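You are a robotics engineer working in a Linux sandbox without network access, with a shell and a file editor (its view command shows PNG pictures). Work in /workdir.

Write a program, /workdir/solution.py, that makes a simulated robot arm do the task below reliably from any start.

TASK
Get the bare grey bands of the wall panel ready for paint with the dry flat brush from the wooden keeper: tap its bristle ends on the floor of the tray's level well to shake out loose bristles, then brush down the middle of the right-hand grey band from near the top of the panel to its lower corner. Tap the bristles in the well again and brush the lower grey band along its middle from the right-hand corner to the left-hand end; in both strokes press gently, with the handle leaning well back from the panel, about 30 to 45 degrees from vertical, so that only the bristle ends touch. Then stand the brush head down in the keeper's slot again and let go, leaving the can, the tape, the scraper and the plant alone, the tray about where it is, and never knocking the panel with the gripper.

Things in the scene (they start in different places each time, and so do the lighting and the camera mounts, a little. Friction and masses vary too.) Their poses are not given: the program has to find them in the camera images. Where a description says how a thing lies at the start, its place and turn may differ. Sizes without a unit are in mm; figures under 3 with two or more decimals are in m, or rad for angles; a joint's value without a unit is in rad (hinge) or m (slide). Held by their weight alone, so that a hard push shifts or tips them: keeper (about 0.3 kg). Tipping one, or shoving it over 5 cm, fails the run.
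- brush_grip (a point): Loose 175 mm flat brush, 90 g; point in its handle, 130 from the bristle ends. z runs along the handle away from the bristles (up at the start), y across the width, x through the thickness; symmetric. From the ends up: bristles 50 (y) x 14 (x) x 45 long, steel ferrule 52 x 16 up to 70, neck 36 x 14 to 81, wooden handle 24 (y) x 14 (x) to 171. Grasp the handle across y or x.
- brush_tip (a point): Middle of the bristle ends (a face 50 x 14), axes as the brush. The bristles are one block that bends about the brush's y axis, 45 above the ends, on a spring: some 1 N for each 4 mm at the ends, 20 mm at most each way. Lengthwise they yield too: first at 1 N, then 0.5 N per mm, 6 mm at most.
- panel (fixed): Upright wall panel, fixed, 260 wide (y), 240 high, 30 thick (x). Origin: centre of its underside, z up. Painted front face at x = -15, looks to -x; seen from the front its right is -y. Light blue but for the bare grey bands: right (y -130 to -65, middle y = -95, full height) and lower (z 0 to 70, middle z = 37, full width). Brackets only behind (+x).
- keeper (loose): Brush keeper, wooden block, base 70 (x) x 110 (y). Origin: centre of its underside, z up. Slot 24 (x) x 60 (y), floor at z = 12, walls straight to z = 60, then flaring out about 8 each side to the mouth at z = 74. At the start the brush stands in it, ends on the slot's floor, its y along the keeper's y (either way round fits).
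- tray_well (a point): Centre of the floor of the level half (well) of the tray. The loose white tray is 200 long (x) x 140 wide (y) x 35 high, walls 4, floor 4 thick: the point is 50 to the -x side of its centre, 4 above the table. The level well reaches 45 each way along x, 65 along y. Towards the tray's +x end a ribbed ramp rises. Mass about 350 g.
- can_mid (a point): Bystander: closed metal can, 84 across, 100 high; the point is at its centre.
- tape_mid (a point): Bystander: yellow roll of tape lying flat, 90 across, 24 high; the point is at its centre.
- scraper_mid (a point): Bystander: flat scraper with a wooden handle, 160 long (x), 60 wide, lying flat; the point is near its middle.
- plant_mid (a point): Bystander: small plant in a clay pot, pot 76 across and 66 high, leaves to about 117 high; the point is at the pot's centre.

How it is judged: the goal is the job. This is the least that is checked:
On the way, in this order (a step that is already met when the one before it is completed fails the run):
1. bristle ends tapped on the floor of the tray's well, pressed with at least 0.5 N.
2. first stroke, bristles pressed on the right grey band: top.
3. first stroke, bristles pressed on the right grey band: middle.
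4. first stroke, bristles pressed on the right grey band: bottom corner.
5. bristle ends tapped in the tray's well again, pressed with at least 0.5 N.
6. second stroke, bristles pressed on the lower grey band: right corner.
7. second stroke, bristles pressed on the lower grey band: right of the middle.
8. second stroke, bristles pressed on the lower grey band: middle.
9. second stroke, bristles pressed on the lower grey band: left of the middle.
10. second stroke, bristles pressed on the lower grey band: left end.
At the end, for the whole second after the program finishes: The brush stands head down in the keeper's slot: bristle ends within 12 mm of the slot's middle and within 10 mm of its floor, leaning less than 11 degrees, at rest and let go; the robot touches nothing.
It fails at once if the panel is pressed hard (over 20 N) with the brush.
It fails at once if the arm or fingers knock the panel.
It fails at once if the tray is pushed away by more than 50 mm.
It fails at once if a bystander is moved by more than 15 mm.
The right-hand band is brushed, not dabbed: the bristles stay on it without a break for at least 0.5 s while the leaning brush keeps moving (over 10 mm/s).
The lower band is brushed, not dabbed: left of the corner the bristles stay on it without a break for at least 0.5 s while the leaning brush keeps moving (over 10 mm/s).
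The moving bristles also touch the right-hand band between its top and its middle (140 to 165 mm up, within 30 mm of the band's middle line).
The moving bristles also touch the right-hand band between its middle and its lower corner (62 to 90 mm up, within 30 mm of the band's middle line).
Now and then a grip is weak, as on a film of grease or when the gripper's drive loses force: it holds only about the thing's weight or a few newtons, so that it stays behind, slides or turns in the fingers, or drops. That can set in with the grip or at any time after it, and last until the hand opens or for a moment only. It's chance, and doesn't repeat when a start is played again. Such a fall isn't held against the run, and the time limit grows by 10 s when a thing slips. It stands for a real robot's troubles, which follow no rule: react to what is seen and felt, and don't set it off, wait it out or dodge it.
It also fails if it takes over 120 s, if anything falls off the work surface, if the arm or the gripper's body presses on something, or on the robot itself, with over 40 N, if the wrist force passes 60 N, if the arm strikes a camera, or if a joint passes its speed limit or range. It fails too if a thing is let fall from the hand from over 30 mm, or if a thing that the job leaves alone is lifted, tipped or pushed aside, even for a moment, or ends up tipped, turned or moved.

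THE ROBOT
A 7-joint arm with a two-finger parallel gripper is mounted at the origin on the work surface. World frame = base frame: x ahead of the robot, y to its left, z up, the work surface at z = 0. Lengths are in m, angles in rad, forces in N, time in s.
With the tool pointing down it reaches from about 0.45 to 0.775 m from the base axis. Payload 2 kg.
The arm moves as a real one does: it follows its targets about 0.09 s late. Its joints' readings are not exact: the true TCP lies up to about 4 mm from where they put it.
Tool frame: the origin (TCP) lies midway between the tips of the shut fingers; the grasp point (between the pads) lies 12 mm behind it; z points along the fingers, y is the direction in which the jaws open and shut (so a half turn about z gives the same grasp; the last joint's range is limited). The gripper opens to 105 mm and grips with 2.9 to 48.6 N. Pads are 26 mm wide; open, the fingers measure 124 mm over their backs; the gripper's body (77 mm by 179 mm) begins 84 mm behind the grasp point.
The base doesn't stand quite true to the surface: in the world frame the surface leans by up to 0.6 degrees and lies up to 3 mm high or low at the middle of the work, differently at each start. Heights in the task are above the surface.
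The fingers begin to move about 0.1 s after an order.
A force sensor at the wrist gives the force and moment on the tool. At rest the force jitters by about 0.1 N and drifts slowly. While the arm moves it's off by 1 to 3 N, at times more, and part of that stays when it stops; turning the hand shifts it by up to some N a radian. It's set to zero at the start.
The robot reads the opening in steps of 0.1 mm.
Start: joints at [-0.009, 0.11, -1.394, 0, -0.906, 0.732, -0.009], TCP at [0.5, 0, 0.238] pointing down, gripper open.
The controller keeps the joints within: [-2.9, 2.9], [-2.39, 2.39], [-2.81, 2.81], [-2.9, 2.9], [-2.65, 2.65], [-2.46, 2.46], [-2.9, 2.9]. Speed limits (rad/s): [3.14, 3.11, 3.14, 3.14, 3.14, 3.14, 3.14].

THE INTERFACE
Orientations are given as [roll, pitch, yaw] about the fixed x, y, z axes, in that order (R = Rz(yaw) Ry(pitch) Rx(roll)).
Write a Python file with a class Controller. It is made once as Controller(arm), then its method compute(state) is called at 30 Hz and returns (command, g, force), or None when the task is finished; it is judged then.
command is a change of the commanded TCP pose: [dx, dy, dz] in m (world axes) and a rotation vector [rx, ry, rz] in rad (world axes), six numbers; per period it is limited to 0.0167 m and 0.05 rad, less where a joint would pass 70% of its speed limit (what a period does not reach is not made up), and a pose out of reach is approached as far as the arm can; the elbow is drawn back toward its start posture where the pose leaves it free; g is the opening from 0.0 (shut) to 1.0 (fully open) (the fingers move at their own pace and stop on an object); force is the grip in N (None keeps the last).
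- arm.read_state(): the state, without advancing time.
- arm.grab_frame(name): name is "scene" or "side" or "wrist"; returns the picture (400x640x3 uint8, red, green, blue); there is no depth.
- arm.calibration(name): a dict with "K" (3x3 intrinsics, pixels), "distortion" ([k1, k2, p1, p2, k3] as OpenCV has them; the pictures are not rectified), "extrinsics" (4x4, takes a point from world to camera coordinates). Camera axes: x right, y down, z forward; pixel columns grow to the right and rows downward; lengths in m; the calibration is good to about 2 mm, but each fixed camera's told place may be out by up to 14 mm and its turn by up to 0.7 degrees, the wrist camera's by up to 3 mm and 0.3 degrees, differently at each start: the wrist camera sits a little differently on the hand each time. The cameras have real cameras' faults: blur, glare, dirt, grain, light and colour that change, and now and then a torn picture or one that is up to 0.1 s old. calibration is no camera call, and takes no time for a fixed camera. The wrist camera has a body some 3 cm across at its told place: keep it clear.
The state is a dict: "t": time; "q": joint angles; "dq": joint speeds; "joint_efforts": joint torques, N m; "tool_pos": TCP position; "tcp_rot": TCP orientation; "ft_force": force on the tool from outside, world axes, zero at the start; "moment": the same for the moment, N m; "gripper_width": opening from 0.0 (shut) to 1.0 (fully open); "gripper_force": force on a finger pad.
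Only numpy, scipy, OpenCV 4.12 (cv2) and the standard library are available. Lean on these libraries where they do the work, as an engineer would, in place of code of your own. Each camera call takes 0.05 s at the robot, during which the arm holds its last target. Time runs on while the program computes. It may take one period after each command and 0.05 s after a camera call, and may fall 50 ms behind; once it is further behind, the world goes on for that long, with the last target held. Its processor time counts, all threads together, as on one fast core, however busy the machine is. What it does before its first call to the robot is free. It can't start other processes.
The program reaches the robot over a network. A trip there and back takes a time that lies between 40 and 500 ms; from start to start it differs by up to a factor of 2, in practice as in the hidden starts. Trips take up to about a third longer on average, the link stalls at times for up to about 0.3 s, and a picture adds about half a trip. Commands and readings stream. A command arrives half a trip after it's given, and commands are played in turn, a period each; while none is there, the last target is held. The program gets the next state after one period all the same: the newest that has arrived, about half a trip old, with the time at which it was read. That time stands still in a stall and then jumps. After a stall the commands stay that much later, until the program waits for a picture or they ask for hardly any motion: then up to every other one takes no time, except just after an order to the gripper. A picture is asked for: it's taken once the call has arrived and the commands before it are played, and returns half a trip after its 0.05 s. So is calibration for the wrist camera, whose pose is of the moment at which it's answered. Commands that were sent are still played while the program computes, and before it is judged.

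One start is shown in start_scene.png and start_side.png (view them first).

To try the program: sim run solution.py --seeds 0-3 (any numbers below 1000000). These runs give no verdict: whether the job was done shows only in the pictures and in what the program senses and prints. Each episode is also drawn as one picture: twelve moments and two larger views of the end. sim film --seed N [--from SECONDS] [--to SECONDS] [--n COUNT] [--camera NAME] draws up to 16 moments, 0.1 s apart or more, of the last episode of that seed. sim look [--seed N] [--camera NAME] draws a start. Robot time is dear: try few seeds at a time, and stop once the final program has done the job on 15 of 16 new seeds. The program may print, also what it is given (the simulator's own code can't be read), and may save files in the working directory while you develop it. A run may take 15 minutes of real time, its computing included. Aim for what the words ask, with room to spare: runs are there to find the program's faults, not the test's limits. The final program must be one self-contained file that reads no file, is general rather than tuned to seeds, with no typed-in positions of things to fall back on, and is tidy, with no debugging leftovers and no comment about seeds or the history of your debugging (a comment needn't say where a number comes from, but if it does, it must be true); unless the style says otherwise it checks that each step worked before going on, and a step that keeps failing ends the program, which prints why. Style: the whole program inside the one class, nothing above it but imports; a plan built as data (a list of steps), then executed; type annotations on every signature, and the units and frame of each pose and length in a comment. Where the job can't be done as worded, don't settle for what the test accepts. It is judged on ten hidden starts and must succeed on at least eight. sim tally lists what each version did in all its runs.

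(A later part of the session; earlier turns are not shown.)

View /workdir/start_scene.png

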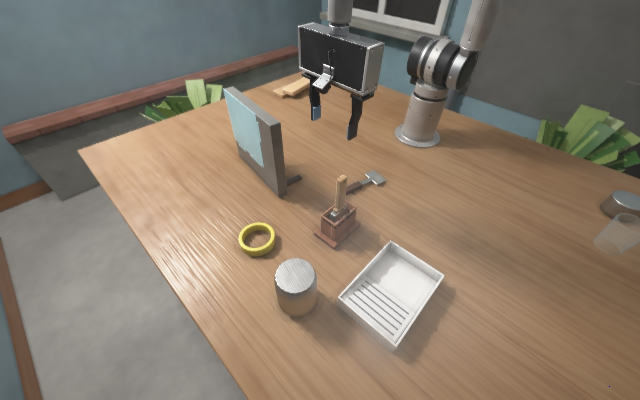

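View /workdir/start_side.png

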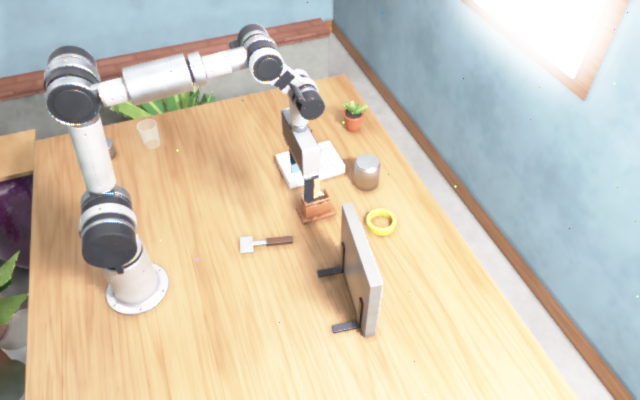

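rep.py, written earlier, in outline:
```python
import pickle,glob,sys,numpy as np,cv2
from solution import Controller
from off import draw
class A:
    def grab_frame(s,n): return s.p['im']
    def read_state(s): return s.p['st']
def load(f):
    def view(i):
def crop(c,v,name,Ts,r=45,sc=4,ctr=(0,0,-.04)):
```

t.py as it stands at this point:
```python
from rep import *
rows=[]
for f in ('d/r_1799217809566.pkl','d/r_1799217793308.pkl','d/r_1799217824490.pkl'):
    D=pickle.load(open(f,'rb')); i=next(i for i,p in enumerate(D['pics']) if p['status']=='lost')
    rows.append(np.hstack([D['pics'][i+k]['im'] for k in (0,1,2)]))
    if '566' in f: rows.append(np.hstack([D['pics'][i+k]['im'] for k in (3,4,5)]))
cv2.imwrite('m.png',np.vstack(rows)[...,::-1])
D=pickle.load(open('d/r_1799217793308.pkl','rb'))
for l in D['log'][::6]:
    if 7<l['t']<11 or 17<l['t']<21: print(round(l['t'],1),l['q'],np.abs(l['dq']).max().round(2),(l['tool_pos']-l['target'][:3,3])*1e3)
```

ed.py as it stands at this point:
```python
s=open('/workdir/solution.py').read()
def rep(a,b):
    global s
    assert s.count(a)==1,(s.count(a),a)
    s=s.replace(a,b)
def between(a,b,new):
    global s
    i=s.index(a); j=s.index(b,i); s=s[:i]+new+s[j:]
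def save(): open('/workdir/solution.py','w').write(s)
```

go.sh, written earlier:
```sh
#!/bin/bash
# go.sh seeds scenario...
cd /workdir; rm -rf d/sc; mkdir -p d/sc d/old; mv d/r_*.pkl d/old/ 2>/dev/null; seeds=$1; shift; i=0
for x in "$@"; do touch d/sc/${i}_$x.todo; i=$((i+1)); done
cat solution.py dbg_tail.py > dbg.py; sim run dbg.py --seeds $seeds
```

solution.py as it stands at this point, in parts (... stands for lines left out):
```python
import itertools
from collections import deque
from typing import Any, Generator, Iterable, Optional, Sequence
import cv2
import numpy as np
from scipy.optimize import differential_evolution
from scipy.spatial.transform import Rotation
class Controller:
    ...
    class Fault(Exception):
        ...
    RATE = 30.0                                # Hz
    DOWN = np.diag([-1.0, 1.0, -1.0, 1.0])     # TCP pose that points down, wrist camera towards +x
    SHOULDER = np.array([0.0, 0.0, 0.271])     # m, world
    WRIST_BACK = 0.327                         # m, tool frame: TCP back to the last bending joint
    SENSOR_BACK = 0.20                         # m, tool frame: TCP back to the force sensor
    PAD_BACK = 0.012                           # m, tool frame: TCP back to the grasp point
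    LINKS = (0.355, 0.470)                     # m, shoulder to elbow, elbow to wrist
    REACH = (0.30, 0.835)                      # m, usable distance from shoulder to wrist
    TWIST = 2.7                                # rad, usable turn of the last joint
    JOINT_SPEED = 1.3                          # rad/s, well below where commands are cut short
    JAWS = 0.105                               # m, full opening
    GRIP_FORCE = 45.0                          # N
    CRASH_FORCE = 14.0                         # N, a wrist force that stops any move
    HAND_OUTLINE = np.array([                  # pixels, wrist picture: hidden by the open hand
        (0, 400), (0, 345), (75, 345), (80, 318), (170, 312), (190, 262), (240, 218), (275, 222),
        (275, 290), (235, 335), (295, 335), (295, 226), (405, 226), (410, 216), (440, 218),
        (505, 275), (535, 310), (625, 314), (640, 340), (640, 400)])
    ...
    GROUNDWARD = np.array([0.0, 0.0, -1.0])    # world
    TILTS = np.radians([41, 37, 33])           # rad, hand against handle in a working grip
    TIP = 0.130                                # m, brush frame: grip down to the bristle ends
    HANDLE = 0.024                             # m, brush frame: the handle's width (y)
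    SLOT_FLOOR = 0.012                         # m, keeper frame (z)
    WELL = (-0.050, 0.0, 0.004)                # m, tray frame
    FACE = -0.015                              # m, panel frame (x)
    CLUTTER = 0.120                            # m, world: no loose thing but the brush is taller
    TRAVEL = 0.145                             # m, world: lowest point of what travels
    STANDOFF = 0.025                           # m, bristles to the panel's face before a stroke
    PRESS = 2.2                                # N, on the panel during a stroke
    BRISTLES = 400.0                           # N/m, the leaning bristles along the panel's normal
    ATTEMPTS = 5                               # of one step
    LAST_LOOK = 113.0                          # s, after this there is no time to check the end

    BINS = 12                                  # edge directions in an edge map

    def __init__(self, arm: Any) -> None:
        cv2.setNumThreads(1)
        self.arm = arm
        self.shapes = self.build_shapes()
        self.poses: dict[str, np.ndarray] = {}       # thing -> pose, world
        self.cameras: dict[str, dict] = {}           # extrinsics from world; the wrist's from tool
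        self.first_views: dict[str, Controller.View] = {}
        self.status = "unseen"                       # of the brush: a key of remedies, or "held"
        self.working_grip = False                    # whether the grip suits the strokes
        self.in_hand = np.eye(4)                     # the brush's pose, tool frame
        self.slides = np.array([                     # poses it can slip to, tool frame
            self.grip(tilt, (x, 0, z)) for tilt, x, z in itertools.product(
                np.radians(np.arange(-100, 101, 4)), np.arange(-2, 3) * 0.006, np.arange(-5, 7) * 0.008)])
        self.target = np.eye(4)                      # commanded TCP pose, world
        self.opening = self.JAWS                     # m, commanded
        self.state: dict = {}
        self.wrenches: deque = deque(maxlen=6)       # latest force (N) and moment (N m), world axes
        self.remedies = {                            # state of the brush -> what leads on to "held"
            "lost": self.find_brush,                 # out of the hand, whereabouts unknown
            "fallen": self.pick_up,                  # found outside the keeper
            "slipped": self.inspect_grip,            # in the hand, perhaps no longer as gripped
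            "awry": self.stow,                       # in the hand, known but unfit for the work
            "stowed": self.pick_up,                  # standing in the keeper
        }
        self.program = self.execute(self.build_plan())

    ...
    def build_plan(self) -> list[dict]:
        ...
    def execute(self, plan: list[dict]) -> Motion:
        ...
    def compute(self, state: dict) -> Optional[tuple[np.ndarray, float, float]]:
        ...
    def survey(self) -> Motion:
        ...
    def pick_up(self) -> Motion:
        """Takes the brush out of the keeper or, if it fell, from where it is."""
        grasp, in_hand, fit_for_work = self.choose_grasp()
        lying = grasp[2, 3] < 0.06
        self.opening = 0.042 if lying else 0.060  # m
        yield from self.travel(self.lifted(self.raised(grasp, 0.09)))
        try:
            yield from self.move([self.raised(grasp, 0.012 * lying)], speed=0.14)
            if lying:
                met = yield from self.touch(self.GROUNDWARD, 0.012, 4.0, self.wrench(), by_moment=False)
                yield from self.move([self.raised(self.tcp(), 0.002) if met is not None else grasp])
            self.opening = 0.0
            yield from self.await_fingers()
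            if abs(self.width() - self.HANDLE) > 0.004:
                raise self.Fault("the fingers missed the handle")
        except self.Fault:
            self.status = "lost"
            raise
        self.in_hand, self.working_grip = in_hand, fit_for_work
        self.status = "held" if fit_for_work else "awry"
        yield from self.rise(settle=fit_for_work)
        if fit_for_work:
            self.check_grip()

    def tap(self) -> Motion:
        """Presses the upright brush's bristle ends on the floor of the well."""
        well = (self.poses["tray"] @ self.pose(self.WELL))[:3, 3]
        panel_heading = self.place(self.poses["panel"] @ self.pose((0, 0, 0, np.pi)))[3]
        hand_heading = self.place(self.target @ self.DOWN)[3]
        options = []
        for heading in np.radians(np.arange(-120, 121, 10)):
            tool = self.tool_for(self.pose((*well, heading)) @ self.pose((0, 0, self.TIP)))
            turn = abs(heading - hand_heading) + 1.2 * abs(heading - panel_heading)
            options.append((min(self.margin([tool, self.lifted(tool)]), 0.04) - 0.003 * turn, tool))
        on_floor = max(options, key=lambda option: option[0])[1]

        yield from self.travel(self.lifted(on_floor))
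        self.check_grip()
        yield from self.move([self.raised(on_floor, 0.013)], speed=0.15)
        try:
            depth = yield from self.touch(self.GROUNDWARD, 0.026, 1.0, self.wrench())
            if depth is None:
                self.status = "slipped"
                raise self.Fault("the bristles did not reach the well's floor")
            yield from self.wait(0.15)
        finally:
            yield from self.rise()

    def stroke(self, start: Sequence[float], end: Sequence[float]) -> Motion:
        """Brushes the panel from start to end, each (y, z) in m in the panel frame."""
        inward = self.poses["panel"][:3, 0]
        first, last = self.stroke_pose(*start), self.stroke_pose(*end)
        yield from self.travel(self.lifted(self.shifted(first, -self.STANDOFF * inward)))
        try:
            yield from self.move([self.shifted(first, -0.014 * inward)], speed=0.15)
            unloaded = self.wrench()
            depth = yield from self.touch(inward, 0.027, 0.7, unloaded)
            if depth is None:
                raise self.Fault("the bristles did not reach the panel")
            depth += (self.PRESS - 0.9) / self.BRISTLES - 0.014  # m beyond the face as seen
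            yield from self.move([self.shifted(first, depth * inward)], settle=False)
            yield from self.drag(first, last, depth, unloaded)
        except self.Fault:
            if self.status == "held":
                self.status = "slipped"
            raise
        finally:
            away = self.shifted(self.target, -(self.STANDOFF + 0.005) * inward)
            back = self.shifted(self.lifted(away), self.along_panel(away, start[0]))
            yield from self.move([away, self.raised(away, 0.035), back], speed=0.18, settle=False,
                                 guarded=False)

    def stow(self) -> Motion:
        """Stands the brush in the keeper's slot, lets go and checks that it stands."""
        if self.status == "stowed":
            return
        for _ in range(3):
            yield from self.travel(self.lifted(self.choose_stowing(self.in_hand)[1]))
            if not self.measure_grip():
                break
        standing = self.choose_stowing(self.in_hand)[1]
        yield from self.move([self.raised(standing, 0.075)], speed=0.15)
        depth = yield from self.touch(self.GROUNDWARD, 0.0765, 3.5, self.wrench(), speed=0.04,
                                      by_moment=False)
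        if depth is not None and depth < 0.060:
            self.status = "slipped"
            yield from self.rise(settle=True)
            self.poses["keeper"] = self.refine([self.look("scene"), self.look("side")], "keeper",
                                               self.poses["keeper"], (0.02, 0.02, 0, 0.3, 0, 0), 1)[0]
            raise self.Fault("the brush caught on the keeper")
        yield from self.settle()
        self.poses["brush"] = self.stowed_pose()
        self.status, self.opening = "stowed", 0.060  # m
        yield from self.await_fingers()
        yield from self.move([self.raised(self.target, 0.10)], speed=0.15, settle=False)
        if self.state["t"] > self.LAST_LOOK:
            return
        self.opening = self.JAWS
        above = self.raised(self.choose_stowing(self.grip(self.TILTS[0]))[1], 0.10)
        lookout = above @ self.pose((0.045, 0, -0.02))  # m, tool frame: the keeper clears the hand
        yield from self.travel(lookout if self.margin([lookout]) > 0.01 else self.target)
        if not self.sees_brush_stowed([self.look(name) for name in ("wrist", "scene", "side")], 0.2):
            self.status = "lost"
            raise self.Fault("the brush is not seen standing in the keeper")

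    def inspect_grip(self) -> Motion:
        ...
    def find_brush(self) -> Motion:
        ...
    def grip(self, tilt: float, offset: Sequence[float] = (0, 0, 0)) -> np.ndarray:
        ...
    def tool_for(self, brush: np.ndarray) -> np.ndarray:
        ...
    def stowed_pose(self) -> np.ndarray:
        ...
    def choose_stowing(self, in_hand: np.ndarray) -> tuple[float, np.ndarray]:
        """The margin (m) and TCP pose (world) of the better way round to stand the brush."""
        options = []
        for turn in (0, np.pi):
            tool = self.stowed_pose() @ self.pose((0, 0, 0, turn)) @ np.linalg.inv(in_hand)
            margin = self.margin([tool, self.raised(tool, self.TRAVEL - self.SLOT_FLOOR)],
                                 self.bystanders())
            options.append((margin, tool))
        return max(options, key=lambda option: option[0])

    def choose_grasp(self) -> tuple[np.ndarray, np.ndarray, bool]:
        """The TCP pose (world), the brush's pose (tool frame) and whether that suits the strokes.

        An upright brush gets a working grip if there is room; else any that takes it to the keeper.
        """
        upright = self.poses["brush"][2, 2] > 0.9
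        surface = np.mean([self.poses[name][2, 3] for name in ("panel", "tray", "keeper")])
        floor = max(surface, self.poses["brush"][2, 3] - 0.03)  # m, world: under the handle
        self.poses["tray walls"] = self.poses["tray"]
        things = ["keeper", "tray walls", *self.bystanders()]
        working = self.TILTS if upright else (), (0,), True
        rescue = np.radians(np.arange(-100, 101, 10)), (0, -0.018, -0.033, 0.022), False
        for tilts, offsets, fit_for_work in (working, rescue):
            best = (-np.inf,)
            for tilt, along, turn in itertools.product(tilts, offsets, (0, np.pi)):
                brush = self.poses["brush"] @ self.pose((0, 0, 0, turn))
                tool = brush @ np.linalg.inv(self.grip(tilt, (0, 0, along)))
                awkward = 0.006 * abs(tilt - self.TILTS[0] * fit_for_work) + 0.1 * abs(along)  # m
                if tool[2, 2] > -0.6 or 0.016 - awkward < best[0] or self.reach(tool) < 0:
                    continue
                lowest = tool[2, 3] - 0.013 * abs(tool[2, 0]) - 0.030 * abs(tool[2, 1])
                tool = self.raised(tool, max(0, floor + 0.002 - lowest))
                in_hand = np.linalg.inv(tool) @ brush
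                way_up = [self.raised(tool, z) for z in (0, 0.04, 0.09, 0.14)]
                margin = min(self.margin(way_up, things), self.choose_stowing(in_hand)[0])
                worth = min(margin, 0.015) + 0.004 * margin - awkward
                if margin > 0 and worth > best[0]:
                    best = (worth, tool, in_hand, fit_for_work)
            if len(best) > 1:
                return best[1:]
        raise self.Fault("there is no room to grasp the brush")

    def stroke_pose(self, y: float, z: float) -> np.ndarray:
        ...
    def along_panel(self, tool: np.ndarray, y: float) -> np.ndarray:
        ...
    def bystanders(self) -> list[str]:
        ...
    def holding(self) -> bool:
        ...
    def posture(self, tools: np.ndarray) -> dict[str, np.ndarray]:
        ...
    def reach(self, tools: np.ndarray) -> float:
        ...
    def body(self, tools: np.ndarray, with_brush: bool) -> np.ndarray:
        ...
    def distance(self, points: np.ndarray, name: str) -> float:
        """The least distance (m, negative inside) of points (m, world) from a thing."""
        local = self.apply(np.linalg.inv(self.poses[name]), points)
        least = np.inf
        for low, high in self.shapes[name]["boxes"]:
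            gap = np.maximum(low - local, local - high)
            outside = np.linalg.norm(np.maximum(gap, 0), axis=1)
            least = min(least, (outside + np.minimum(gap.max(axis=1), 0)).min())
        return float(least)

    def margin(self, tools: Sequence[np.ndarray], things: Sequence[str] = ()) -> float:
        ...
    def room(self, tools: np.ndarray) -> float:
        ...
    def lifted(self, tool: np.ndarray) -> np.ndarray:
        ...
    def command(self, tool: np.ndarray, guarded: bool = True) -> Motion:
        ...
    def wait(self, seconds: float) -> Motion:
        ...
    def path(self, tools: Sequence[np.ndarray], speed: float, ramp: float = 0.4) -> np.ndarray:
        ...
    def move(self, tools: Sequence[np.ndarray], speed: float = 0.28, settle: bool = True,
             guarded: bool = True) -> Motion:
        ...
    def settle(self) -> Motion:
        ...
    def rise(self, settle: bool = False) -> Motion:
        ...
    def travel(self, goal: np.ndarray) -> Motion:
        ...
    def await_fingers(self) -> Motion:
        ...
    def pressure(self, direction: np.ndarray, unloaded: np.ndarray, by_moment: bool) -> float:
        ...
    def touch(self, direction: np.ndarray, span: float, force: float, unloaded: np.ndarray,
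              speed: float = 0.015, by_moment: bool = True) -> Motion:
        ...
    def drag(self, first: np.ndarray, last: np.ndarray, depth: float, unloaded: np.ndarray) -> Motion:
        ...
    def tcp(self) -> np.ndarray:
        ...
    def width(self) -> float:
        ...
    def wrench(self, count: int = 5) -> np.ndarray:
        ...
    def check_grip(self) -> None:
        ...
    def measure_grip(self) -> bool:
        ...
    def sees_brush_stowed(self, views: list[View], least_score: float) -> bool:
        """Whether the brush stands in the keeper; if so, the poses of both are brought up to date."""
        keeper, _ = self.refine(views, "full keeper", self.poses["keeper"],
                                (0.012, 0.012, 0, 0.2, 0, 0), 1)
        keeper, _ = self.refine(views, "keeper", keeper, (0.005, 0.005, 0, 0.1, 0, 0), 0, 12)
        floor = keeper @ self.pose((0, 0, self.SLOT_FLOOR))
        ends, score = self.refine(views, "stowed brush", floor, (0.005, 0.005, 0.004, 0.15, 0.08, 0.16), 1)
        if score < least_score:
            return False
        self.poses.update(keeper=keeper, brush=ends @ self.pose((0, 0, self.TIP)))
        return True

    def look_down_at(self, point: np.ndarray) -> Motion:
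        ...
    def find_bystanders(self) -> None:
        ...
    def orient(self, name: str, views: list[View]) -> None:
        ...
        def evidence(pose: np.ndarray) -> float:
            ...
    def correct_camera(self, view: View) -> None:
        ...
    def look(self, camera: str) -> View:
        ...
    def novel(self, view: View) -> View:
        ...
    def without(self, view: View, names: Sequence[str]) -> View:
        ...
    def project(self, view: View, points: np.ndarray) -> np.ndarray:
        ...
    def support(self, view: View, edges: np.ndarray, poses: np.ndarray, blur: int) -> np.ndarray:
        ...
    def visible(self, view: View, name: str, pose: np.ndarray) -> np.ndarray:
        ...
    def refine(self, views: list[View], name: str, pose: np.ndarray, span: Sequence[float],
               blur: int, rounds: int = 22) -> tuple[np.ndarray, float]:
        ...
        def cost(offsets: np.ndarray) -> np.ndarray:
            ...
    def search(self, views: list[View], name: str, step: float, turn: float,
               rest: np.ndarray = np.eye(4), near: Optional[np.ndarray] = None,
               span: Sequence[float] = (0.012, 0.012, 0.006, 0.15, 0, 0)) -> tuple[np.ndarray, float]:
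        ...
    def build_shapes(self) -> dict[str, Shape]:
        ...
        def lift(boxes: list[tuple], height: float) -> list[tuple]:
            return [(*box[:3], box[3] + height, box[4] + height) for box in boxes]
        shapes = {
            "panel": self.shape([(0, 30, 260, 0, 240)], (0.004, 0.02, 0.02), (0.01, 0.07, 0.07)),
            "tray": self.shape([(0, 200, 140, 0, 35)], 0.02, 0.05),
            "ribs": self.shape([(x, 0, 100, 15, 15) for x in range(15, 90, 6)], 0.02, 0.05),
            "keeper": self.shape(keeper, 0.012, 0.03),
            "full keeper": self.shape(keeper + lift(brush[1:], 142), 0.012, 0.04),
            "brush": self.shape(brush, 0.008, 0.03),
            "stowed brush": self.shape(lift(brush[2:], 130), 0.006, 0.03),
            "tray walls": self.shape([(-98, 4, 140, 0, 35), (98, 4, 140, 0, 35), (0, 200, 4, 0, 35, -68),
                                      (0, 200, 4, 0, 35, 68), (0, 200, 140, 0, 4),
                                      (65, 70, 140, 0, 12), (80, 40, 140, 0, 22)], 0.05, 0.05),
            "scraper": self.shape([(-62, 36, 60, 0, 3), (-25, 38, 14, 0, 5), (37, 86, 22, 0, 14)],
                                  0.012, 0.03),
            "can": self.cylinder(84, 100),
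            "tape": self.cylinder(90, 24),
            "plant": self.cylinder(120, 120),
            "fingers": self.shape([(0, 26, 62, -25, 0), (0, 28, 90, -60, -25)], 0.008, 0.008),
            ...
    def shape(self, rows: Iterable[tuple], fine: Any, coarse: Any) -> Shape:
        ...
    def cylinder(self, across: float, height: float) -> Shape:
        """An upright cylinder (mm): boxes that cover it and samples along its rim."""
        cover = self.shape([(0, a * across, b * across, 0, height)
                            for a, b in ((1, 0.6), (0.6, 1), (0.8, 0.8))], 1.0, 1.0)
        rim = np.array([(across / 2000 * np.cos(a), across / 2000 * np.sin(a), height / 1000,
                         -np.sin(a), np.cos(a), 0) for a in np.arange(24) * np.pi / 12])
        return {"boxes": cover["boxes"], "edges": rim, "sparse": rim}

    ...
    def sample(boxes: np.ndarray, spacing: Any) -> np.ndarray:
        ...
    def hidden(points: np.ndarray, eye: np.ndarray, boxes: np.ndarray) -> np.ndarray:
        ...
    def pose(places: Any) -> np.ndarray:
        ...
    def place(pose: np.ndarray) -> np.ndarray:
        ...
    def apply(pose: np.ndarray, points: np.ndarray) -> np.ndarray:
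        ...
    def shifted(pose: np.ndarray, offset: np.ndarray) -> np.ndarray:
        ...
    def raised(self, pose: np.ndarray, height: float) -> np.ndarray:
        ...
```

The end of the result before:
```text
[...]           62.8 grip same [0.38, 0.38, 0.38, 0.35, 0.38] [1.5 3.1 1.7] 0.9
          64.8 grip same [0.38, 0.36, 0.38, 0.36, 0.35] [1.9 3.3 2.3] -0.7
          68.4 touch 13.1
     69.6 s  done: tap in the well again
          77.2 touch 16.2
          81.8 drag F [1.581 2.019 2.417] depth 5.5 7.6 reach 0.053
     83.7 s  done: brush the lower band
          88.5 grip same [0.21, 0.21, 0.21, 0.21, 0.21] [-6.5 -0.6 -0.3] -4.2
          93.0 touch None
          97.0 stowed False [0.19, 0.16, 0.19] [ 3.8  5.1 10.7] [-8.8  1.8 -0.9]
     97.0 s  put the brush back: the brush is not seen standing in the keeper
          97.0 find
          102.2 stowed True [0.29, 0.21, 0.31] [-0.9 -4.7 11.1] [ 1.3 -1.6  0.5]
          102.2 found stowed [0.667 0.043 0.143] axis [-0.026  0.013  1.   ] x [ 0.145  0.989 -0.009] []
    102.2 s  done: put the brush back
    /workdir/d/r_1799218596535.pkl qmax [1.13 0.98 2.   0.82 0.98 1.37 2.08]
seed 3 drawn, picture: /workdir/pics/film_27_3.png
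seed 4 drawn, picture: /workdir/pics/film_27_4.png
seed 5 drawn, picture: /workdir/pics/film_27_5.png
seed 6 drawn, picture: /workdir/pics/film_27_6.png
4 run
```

```bash
cd /workdir; cat > t.py <<'E'
from rep import *
tiles=[]
for f in sorted(glob.glob('d/old/r_17992177*')+glob.glob('d/old/r_17992178*')+glob.glob('d/r_*')):
    D,c,view=load(f)
    for n,name,T,sc,b in D['rl']:
        if name=='stowed brush':
            V=[view(n-3+k) for k in range(3)]
            print(f[-10:],n,D['pics'][n-1]['status'],round(sc,2),np.array([c.support(v,c.visible(v,name,T),T[None],1)[0] for v in V]))
            if 'old' not in f: tiles.append(np.hstack([crop(c,v,name,[T],53,3,(0,0,.1)) for v in V]))
if len(tiles)%2: tiles.append(tiles[0]*0)
cv2.imwrite('m.png',np.vstack([np.hstack(tiles[i:i+2]) for i in range(0,len(tiles),2)])[...,::-1])
E
python3 t.py
```

View /workdir/m.png

```text
793308.pkl 7 lost 0.1 [0.083 0.059 0.119]
793308.pkl 11 lost 0.11 [0.119 0.055 0.117]
793308.pkl 15 lost 0.11 [0.123 0.057 0.113]
809566.pkl 9 lost 0.17 [0.129 0.263 0.104]
824490.pkl 11 lost 0.11 [0.    0.121 0.199]
824490.pkl 15 lost 0.12 [0.    0.144 0.199]
824490.pkl 19 lost 0.12 [0.    0.132 0.201]
858438.pkl 15 lost 0.43 [0.339 0.499 0.445]
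858438.pkl 20 lost 0.37 [0.136 0.507 0.446]
508936.pkl 11 lost 0.09 [0.147 0.091 0.035]
596535.pkl 13 lost 0.11 [0.    0.117 0.205]
596535.pkl 23 stowed 0.19 [0.139 0.12  0.299]
596535.pkl 26 lost 0.31 [0.449 0.301 0.195]
606512.pkl 11 lost 0.18 [0.153 0.235 0.161]
606512.pkl 17 stowed 0.31 [0.172 0.403 0.352]
606512.pkl 26 stowed 0.34 [0.219 0.446 0.364]
614599.pkl 9 lost 0.16 [0.267 0.082 0.12 ]
614599.pkl 15 stowed 0.37 [0.163 0.508 0.452]
614599.pkl 26 stowed 0.37 [0.152 0.503 0.441]
```

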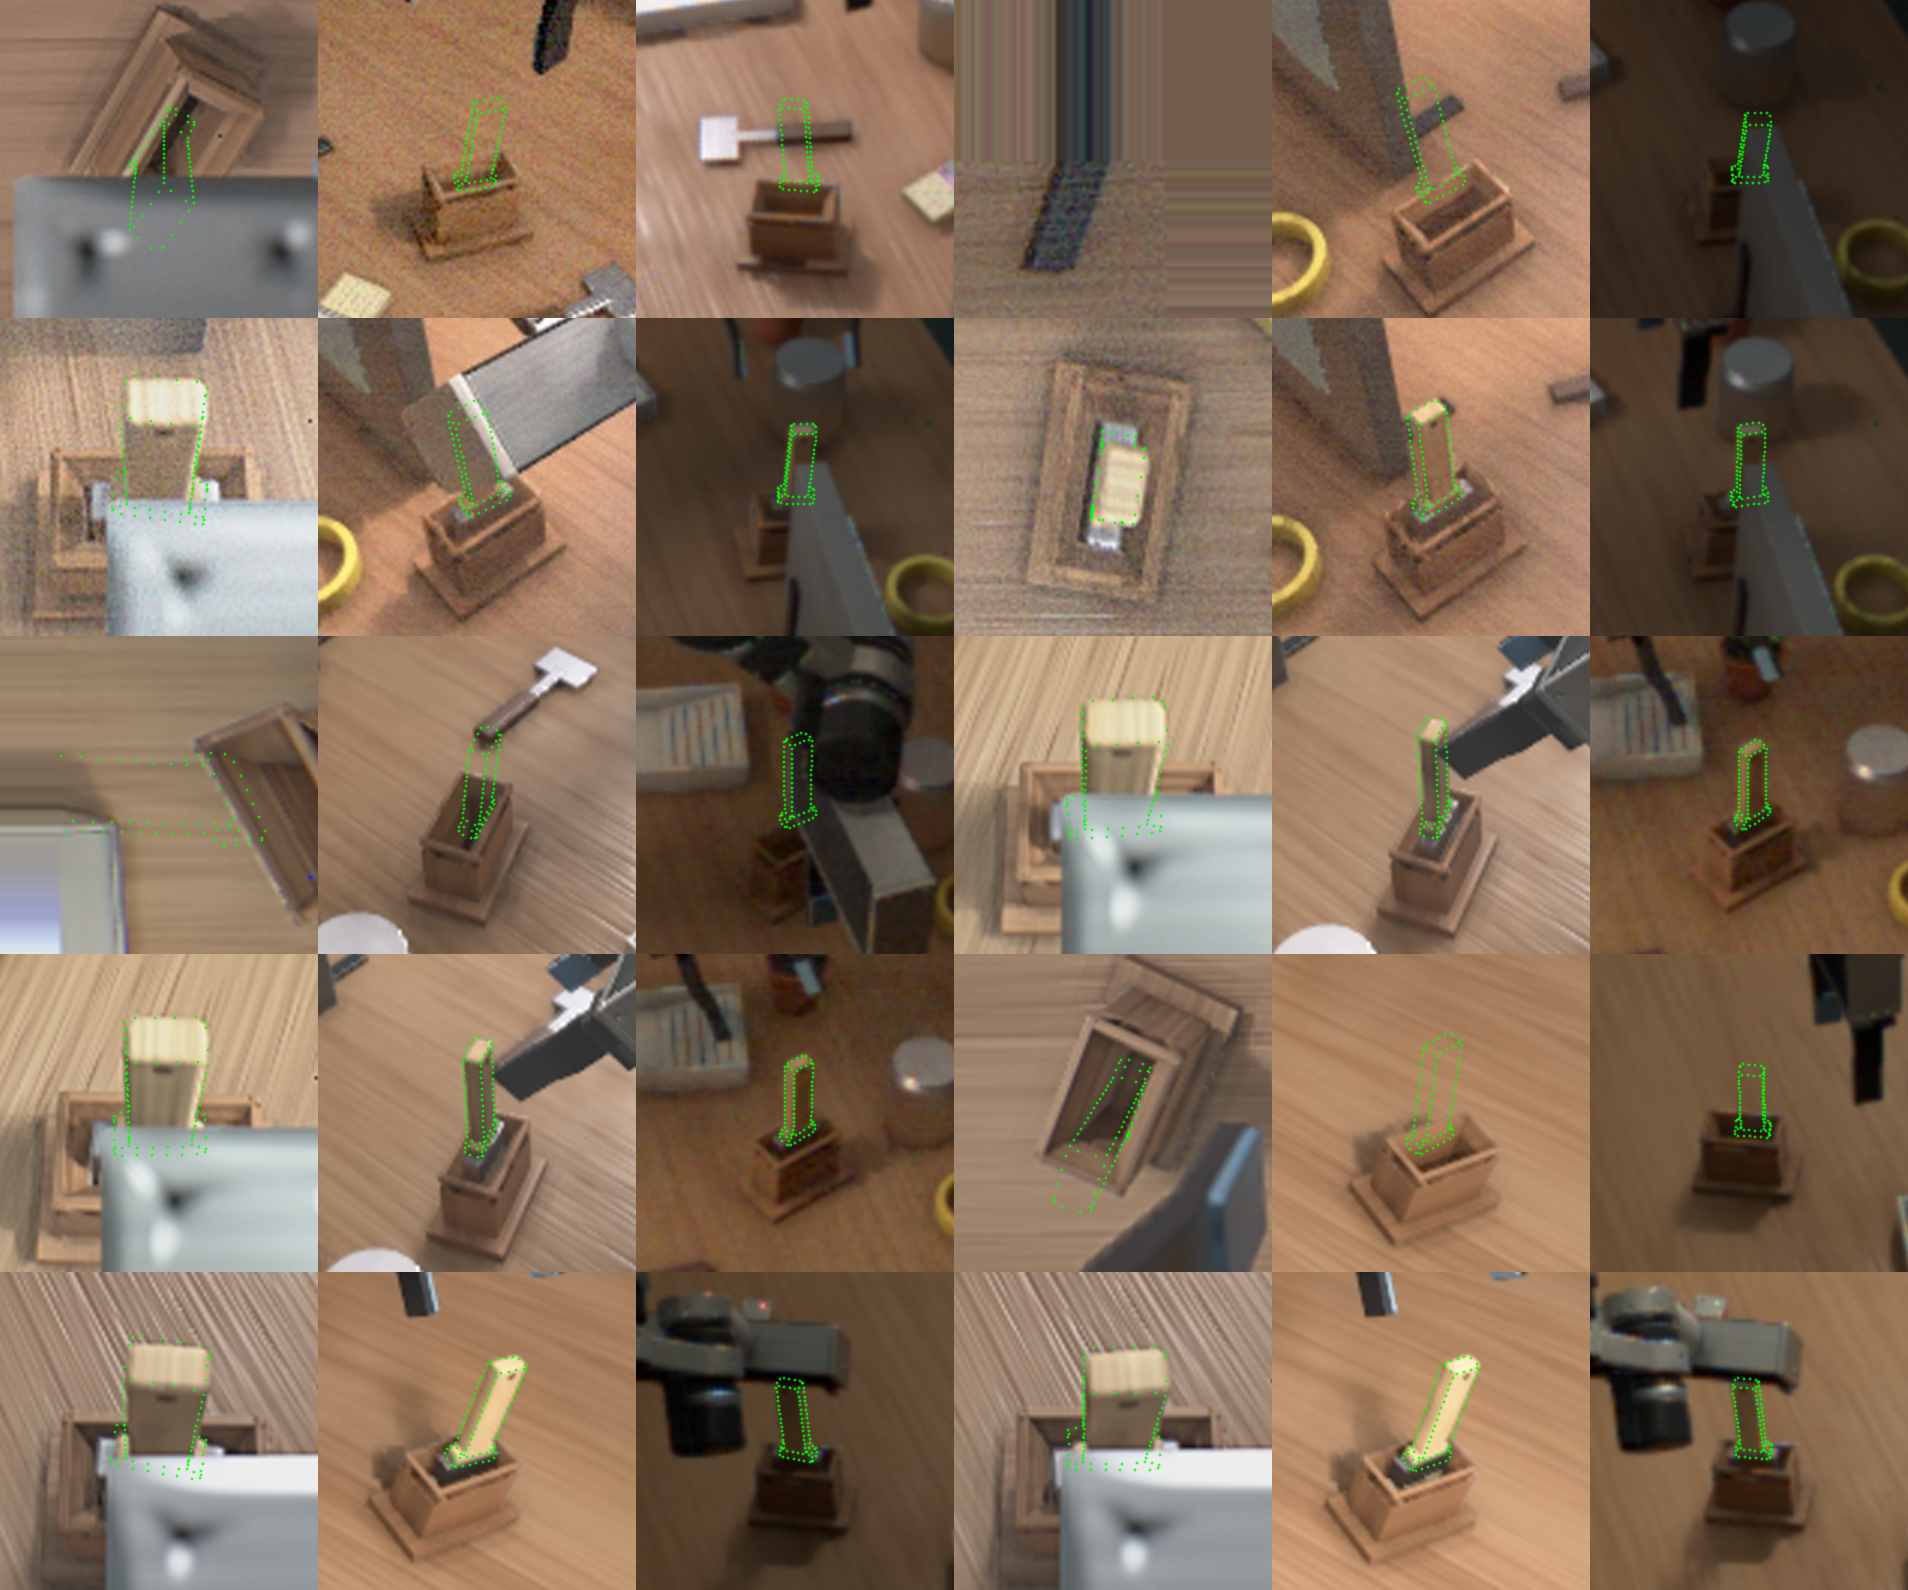

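```bash
cd /workdir; python3 - <<'E'
from ed import *
between("        above = self.raised(self.choose_stowing","        yield from self.travel(lookout",'''        heading = self.place(self.choose_stowing(self.grip(self.TILTS[0]))[1] @ self.DOWN)[3]
        lookout = (self.pose((*self.poses["keeper"][:3, 3], heading))
                   @ self.pose((-0.065, 0, 0.24, 0, 0, -0.38)) @ self.DOWN)  # behind and above it
''')
rep("self.margin([lookout]) > 0.01","self.margin([lookout]) > 0")
rep("(0.005, 0.005, 0.004, 0.15, 0.08, 0.16)","(0.005, 0.005, 0.004, 0.06, 0.08, 0.16)")
rep("LAST_LOOK = 113.0","LAST_LOOK = 108.0")
rep('''            options.append((margin, tool))
        return max(options, key=lambda option: option[0])
''','''            swing = abs(self.place(tool @ self.DOWN)[3] - self.grasp_heading)
            options.append((min(margin, 0.010) - 0.003 * swing, margin, tool))
        return max(options, key=lambda option: option[0])[1:]
''')
rep('''        """The margin (m) and TCP pose (world) of the better way round to stand the brush."""''','''        """The margin (m) and TCP pose (world) to stand the brush, by choice as it was taken."""''')
rep('''        self.working_grip = False  ''','''        self.grasp_heading = 0.0                     # rad, world: the hand's at the last grasp
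        self.working_grip = False  ''')
rep('''        self.in_hand, self.working_grip = in_hand, fit_for_work
''','''        self.in_hand, self.working_grip = in_hand, fit_for_work
        self.grasp_heading = self.place(grasp @ self.DOWN)[3]
''')
rep('''                awkward = 0.006 * abs(tilt - self.TILTS[0] * fit_for_work) + 0.1 * abs(along)  # m
                if tool[2, 2] > -0.6 or 0.016 - awkward < best[0] or self.reach(tool) < 0:
                    continue
''','''                if tool[2, 2] > -0.6 or self.reach(tool) < 0:
                    continue
                awkward = (0.006 * abs(tilt - self.TILTS[0] * fit_for_work) + 0.1 * abs(along)
                           + 0.002 * abs(self.place(tool @ self.DOWN)[3]))  # m of margin it is worth
                if 0.015 - awkward < best[0]:
                    continue
''')
rep("min(margin, 0.015) + 0.004 * margin - awkward","min(margin, 0.015) - awkward")
rep("0.042 if lying","0.039 if lying"); rep("(0, 26, 62, -25, 0), (0, 28, 90, -60, -25)","(0, 26, 58, -25, 0), (0, 28, 80, -60, -25)")
between('        """An upright cylinder','        rim = np','''        """An upright cylinder (mm): the box around it and samples along its rim."""
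''')
rep('''{"boxes": cover["boxes"], "edges": rim, "sparse": rim}''','''{**self.shape([(0, across, across, 0, height)], 1.0, 1.0), "edges": rim, "sparse": rim}''')
rep('''        least = np.inf
''','''        if name in ("can", "tape", "plant"):  # round
            local = np.c_[np.hypot(local[:, 0], local[:, 1]), np.zeros(len(local)), local[:, 2]]
        least = np.inf
''')
rep("self.raised(on_floor, 0.013)], speed=0.15","self.raised(on_floor, 0.011)], speed=0.18")
rep("self.touch(inward, 0.027,","self.touch(inward, 0.030,")
save()
E
OMP_NUM_THREADS=1 python3 mock.py n; ./go.sh 20-27 | grep -v -e drawn -e 'done:' -e 'grasp True'
```

```text
reach -0.009 {'panel': array([ 0.632, -0.241,  2.926]), 'keeper': array([0.575, 0.337, 1.509]), 'tray': array([ 0.578,  0.042, -0.198]), 'brush': array([0.575, 0.337, 1.509])}
('ok', 120)
seed 20: ran (62.72 s, 3.1 s of it while the program computed)
  peaks (forces smoothed over 0.04 s; joint_speed as a share of its limit): {'wrist_N': 2.55, 'joint_speed': 0.44}
  printed:
          4.6 {'panel': array([ 0.41 , -0.336,  0.001,  3.093]), 'tray': array([ 0.487,  0.268,  0.001, -0.15 ]), 'keeper': array([ 0.456,  0.107, -0.   ,  2.137])} [0.19, 0.5, 0.34, 0.5, 0.48]
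          13.3 grip same [0.28, 0.19, 0.19, 0.2, 0.2] [ 1.8 -2.7  2.3] 0.6
          15.6 grip same [0.38, 0.37, 0.37, 0.37, 0.35] [0.7 3.3 1.2] 0.3
          18.4 touch 12.8
          24.7 touch 15.6
          29.0 drag F [2.147 2.248 2.423] depth 4.9 4.1 reach 0.159
          33.7 grip same [0.37, 0.36, 0.37, 0.37, 0.35] [ 1.8  2.5 -1. ] 0.1
          37.3 touch 12.5
          44.2 touch 14.6
          48.9 drag F [1.961 2.219 2.555] depth 3.9 3.9 reach 0.146
          54.1 grip same [0.29, 0.19, 0.19, 0.2, 0.2] [ 1.9 -1.9  1.7] 0.6
          57.5 touch None
          60.5 stowed True [0.44, 0.43, 0.44] [-1.3 -1.5  9.9] [-0.3 -1.   0.2]
    /workdir/d/r_1799218941151.pkl qmax [1.05 0.64 2.18 0.83 0.98 0.93 2.02]
seed 21: ran (71.04 s, 3.02 s of it while the program computed)
  peaks (forces smoothed over 0.04 s; joint_speed as a share of its limit): {'wrist_N': 2.44, 'joint_speed': 0.45}
  printed:
          4.7 {'panel': array([ 0.58 , -0.29 ,  0.007,  2.929]), 'tray': array([ 0.476,  0.397, -0.003,  0.123]), 'keeper': array([ 0.585,  0.038, -0.   ,  1.194])} [0.4, 0.43, 0.39, 0.4, 0.29]
          13.9 grip same [0.26, 0.27, 0.27, 0.27, 0.26] [ 7.8 -2.6  5. ] 4.2
          18.4 grip same [0.34, 0.34, 0.34, 0.33, 0.32] [-1.6  4.2 -1.7] 0.5
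          21.2 touch 10.6
          30.4 touch 25.5
          34.7 drag F [1.461 2.146 2.599] depth 14.7 15.5 reach 0.038
          40.0 grip same [0.34, 0.34, 0.33, 0.33, 0.33] [1.1 2.6 0.1] -1.1
          42.8 touch 10.9
          51.8 touch 26.5
          56.4 drag F [1.513 2.034 2.316] depth 15.8 17.7 reach 0.046
          61.9 grip same [0.27, 0.27, 0.27, 0.26, 0.27] [ 0.3 -0.6 -0.2] -2.5
          65.5 touch None
          68.7 stowed True [0.34, 0.28, 0.37] [ 7.5  0.1 12.5] [ 2.7  0.4 -0.4]
    /workdir/d/r_1799218941591.pkl qmax [1.19 0.96 1.96 0.81 0.95 1.36 1.84]
seed 22: ran (75.94 s, 4.39 s of it while the program computed)
  peaks (forces smoothed over 0.04 s; joint_speed as a share of its limit): {'wrist_N': 2.83, 'joint_speed': 0.42}
  printed:
          5.5 {'panel': array([ 0.636, -0.236, -0.001, -3.133]), 'tray': array([ 0.628,  0.317, -0.003, -0.305]), 'keeper': array([ 0.55 ,  0.131, -0.006,  1.977])} [0.4, 0.58, 0.4, 0.5, 0.42]
          15.8 grip same [0.24, 0.25, 0.25, 0.22, 0.25] [ 2.3 -2.3  3.3] 2.2
          18.9 grip same [0.29, 0.27, 0.29, 0.29, 0.29] [1.2 1.5 0.2] 1.2
          22.5 touch 13.1
          31.3 touch 18.4
          35.6 drag F [1.605 2.259 2.708] depth 7.6 7.5 reach 0.038
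          41.0 grip same [0.3, 0.29, 0.28, 0.28, 0.3] [0.9 1.4 1.9] 0.5
          44.6 touch 13.3
          55.0 touch 19.0
          59.6 drag F [1.805 2.007 2.493] depth 8.3 10.1 reach 0.037
          65.9 grip same [0.25, 0.25, 0.25, 0.26, 0.22] [ 2.1 -2.5  2.5] 2.3
          69.9 touch None
          73.3 stowed True [0.41, 0.34, 0.45] [-0.1  1.6 11.6] [ 0.3  0.8 -0.1]
    /workdir/d/r_1799218951426.pkl qmax [0.83 1.03 1.8  0.8  0.95 1.32 2.01]
seed 23: ran (77.1 s, 4.82 s of it while the program computed)
  peaks (forces smoothed over 0.04 s; joint_speed as a share of its limit): {'wrist_N': 2.8, 'joint_speed': 0.44}
  printed:
          6.3 {'panel': array([ 0.586, -0.338,  0.006,  3.092]), 'tray': array([0.607, 0.288, 0.004, 0.164]), 'keeper': array([0.498, 0.134, 0.001, 1.181])} [0.36, 0.61, 0.4, 0.48, 0.46]
          17.0 grip same [0.27, 0.22, 0.29, 0.28, 0.28] [-7.9  1.1 -0.5] -2.5
          21.3 grip same [0.34, 0.33, 0.34, 0.33, 0.33] [-1.6 -1.3  1.6] 1.0
          24.9 touch 15.6
          33.3 touch 15.2
          37.6 drag F [1.587 2.242 2.832] depth 4.4 4.0 reach 0.035
          43.1 grip same [0.33, 0.33, 0.33, 0.32, 0.32] [-2.7 -2.3  2.8] 0.1
          46.9 touch 15.9
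          55.8 touch 14.4
          60.5 drag F [1.658 1.876 2.378] depth 3.6 6.7 reach 0.031
          66.6 grip same [0.27, 0.22, 0.28, 0.28, 0.28] [-7.4  0.5  0.1] -3.2
          70.9 touch None
          74.4 stowed True [0.42, 0.38, 0.39] [ 2.3 -3.2 11.2] [ 2.  -1.5 -1.3]
    /workdir/d/r_1799218965333.pkl qmax [0.76 1.07 1.95 0.79 0.95 1.38 1.78]
seed 24: ran (74.56 s, 3.09 s of it while the program computed)
  peaks (forces smoothed over 0.04 s; joint_speed as a share of its limit): {'wrist_N': 2.6, 'joint_speed': 0.51}
  printed:
          5.3 {'panel': array([ 0.528, -0.346, -0.005,  3.091]), 'tray': array([ 0.493,  0.002, -0.001, -0.061]), 'keeper': array([0.456, 0.382, 0.002, 1.138])} [0.36, 0.44, 0.33, 0.52, 0.45]
          15.6 grip same [0.33, 0.32, 0.3, 0.32, 0.31] [ 1.  -1.  -1.1] -0.2
          19.8 grip same [0.35, 0.36, 0.35, 0.35, 0.35] [ 3.3  0.2 -0.2] 1.6
          23.6 touch 11.9
          31.2 touch 17.5
          35.5 drag F [1.706 2.297 2.6  ] depth 6.8 6.2 reach 0.074
          40.8 grip same [0.34, 0.38, 0.37, 0.37, 0.36] [-7.5 -1.3  0.7] -2.5
          44.2 touch 12.8
          52.6 touch 16.6
          57.2 drag F [1.781 2.131 2.361] depth 5.8 6.7 reach 0.052
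          63.8 grip same [0.32, 0.32, 0.31, 0.32, 0.32] [ 1.4 -2.6 -3.1] -0.4
          68.1 touch None
          71.7 stowed True [0.45, 0.38, 0.49] [2.1 2.2 8.1] [-1.1 -0.7 -1.2]
    /workdir/d/r_1799219047032.pkl qmax [0.66 0.98 2.16 0.79 0.98 1.18 1.86]
seed 25: ran (70.16 s, 2.92 s of it while the program computed)
  peaks (forces smoothed over 0.04 s; joint_speed as a share of its limit): {'wrist_N': 2.57, 'joint_speed': 0.46}
  printed:
          5.2 {'panel': array([ 0.457, -0.249,  0.001,  2.955]), 'tray': array([0.603, 0.074, 0.002, 0.094]), 'keeper': array([ 0.417,  0.222, -0.001,  1.671])} [0.32, 0.58, 0.26, 0.44, 0.41]
          15.6 grip same [0.33, 0.33, 0.33, 0.32, 0.33] [ 5.  -2.7  2.9] 2.7
          18.9 grip same [0.37, 0.37, 0.35, 0.36, 0.35] [3.5 1.8 0.7] 0.7
          22.4 touch 13.5
          28.8 touch 17.6
          33.1 drag F [1.858 2.031 2.455] depth 6.9 8.0 reach 0.144
          37.8 grip same [0.37, 0.37, 0.35, 0.37, 0.35] [3.8 0.9 1.6] 0.8
          41.5 touch 13.7
          48.6 touch 19.1
          53.2 drag F [1.956 2.142 2.422] depth 8.3 8.9 reach 0.156
          59.8 grip same [0.32, 0.32, 0.31, 0.32, 0.32] [ 4.  -2.4  0.7] 2.9
          63.9 touch None
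          67.4 stowed True [0.38, 0.27, 0.45] [-1.1  1.6 12.3] [ 2.2  1.8 -0.3]
    /workdir/d/r_1799219048560.pkl qmax [0.9  0.58 2.12 0.81 1.01 1.04 2.38]
seed 26: ran (66.93 s, 3.66 s of it while the program computed)
  peaks (forces smoothed over 0.04 s; joint_speed as a share of its limit): {'wrist_N': 2.54, 'joint_speed': 0.43}
  printed:
          4.8 {'panel': array([ 0.522, -0.268, -0.   , -3.059]), 'tray': array([ 0.607,  0.212, -0.   ,  0.301]), 'keeper': array([ 0.493, -0.068, -0.003,  1.669])} [0.32, 0.57, 0.34, 0.52, 0.41]
          15.1 grip same [0.31, 0.31, 0.31, 0.3, 0.31] [ 5.6 -2.7  1.6] 3.5
          18.3 grip same [0.36, 0.36, 0.36, 0.36, 0.36] [4.1 1.7 2. ] 3.3
          21.8 touch 14.3
          28.2 touch 13.8
          32.5 drag F [1.773 2.124 2.346] depth 3.0 4.1 reach 0.113
          36.9 grip same [0.37, 0.36, 0.37, 0.36, 0.37] [1.1 2.2 1.5] 0.8
          40.2 touch 13.7
          46.8 touch 14.2
          51.4 drag F [1.789 2.107 2.534] depth 3.4 4.6 reach 0.093
          57.5 grip same [0.3, 0.3, 0.3, 0.3, 0.3] [ 6.8 -2.4  1.9] 4.4
          61.2 touch None
          64.5 stowed True [0.37, 0.29, 0.41] [-1.6 -0.4 11. ] [-2.2  0.8  0.6]
    /workdir/d/r_1799219047111.pkl qmax [0.68 0.82 2.08 0.82 0.96 1.04 2.05]
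seed 27: ran (127.11 s, 4.47 s of it while the program computed)
  peaks (forces smoothed over 0.04 s; joint_speed as a share of its limit): {'wrist_N': 3.19, 'joint_speed': 0.43}
  printed:
          5.1 {'panel': array([ 0.474, -0.373, -0.002,  3.018]), 'tray': array([ 0.603,  0.035,  0.002, -0.209]), 'keeper': array([ 0.513,  0.258, -0.001,  1.266])} [0.34, 0.57, 0.4, 0.51, 0.41]
          15.6 grip same [0.27, 0.27, 0.26, 0.27, 0.26] [-1.9  2.  -2.4] -0.7
          18.6 grip same [0.3, 0.3, 0.3, 0.3, 0.3] [10.3 -0.8  1.2] 4.6
          22.3 touch 15.2
          29.8 touch None
     30.8 s  brush the right-hand band: the bristles did not reach the panel
          32.7 grip moved [0.19, 0.3, 0.3, 0.28, 0.29] [ 3.9 -3.1  1.3] -8.3
          37.5 grip same [0.26, 0.26, 0.26, 0.26, 0.26] [-2.5 -1.8 -1.2] -1.3
          41.8 touch None
          45.2 stowed True [0.42, 0.35, 0.44] [ 2.  -0.3 11.5] [-4.8  0.1 -2. ]
          52.8 grip same [0.27, 0.23, 0.25, 0.25, 0.22] [-2.   2.3 -1.2] -0.4
          59.7 touch None
     60.7 s  brush the right-hand band: the bristles did not reach the panel
          62.7 grip moved [0.27, 0.32, 0.32, 0.3, 0.31] [ 1.1 -3.2  1.9] -6.4
          67.5 grip same [0.28, 0.27, 0.27, 0.28, 0.28] [-1.2 -1.9 -1.5] -0.1
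          71.8 touch None
          75.1 stowed True [0.43, 0.35, 0.44] [ 1.3  0.4 13.3] [-3.5  0.5 -1.8]
          82.6 grip same [0.28, 0.25, 0.26, 0.26, 0.23] [-1.4 -0.3 -1.7] 0.7
          88.5 touch 16.6
          92.7 drag F [1.799 2.223 2.423] depth 5.9 5.5 reach 0.099
          97.5 grip same [0.34, 0.33, 0.36, 0.32, 0.3] [ 2.3  2.5 -0.3] 1.7
          101.2 touch 15.5
          108.8 touch 15.3
          113.4 drag F [1.753 2.101 2.315] depth 4.5 5.7 reach 0.079
          119.3 grip same [0.27, 0.26, 0.27, 0.27, 0.26] [ 0.1  0.  -1.4] 0.6
          123.5 touch None
    /workdir/d/r_1799219151763.pkl qmax [0.73 0.87 2.15 0.86 0.95 1.12 1.64]
8 run
```

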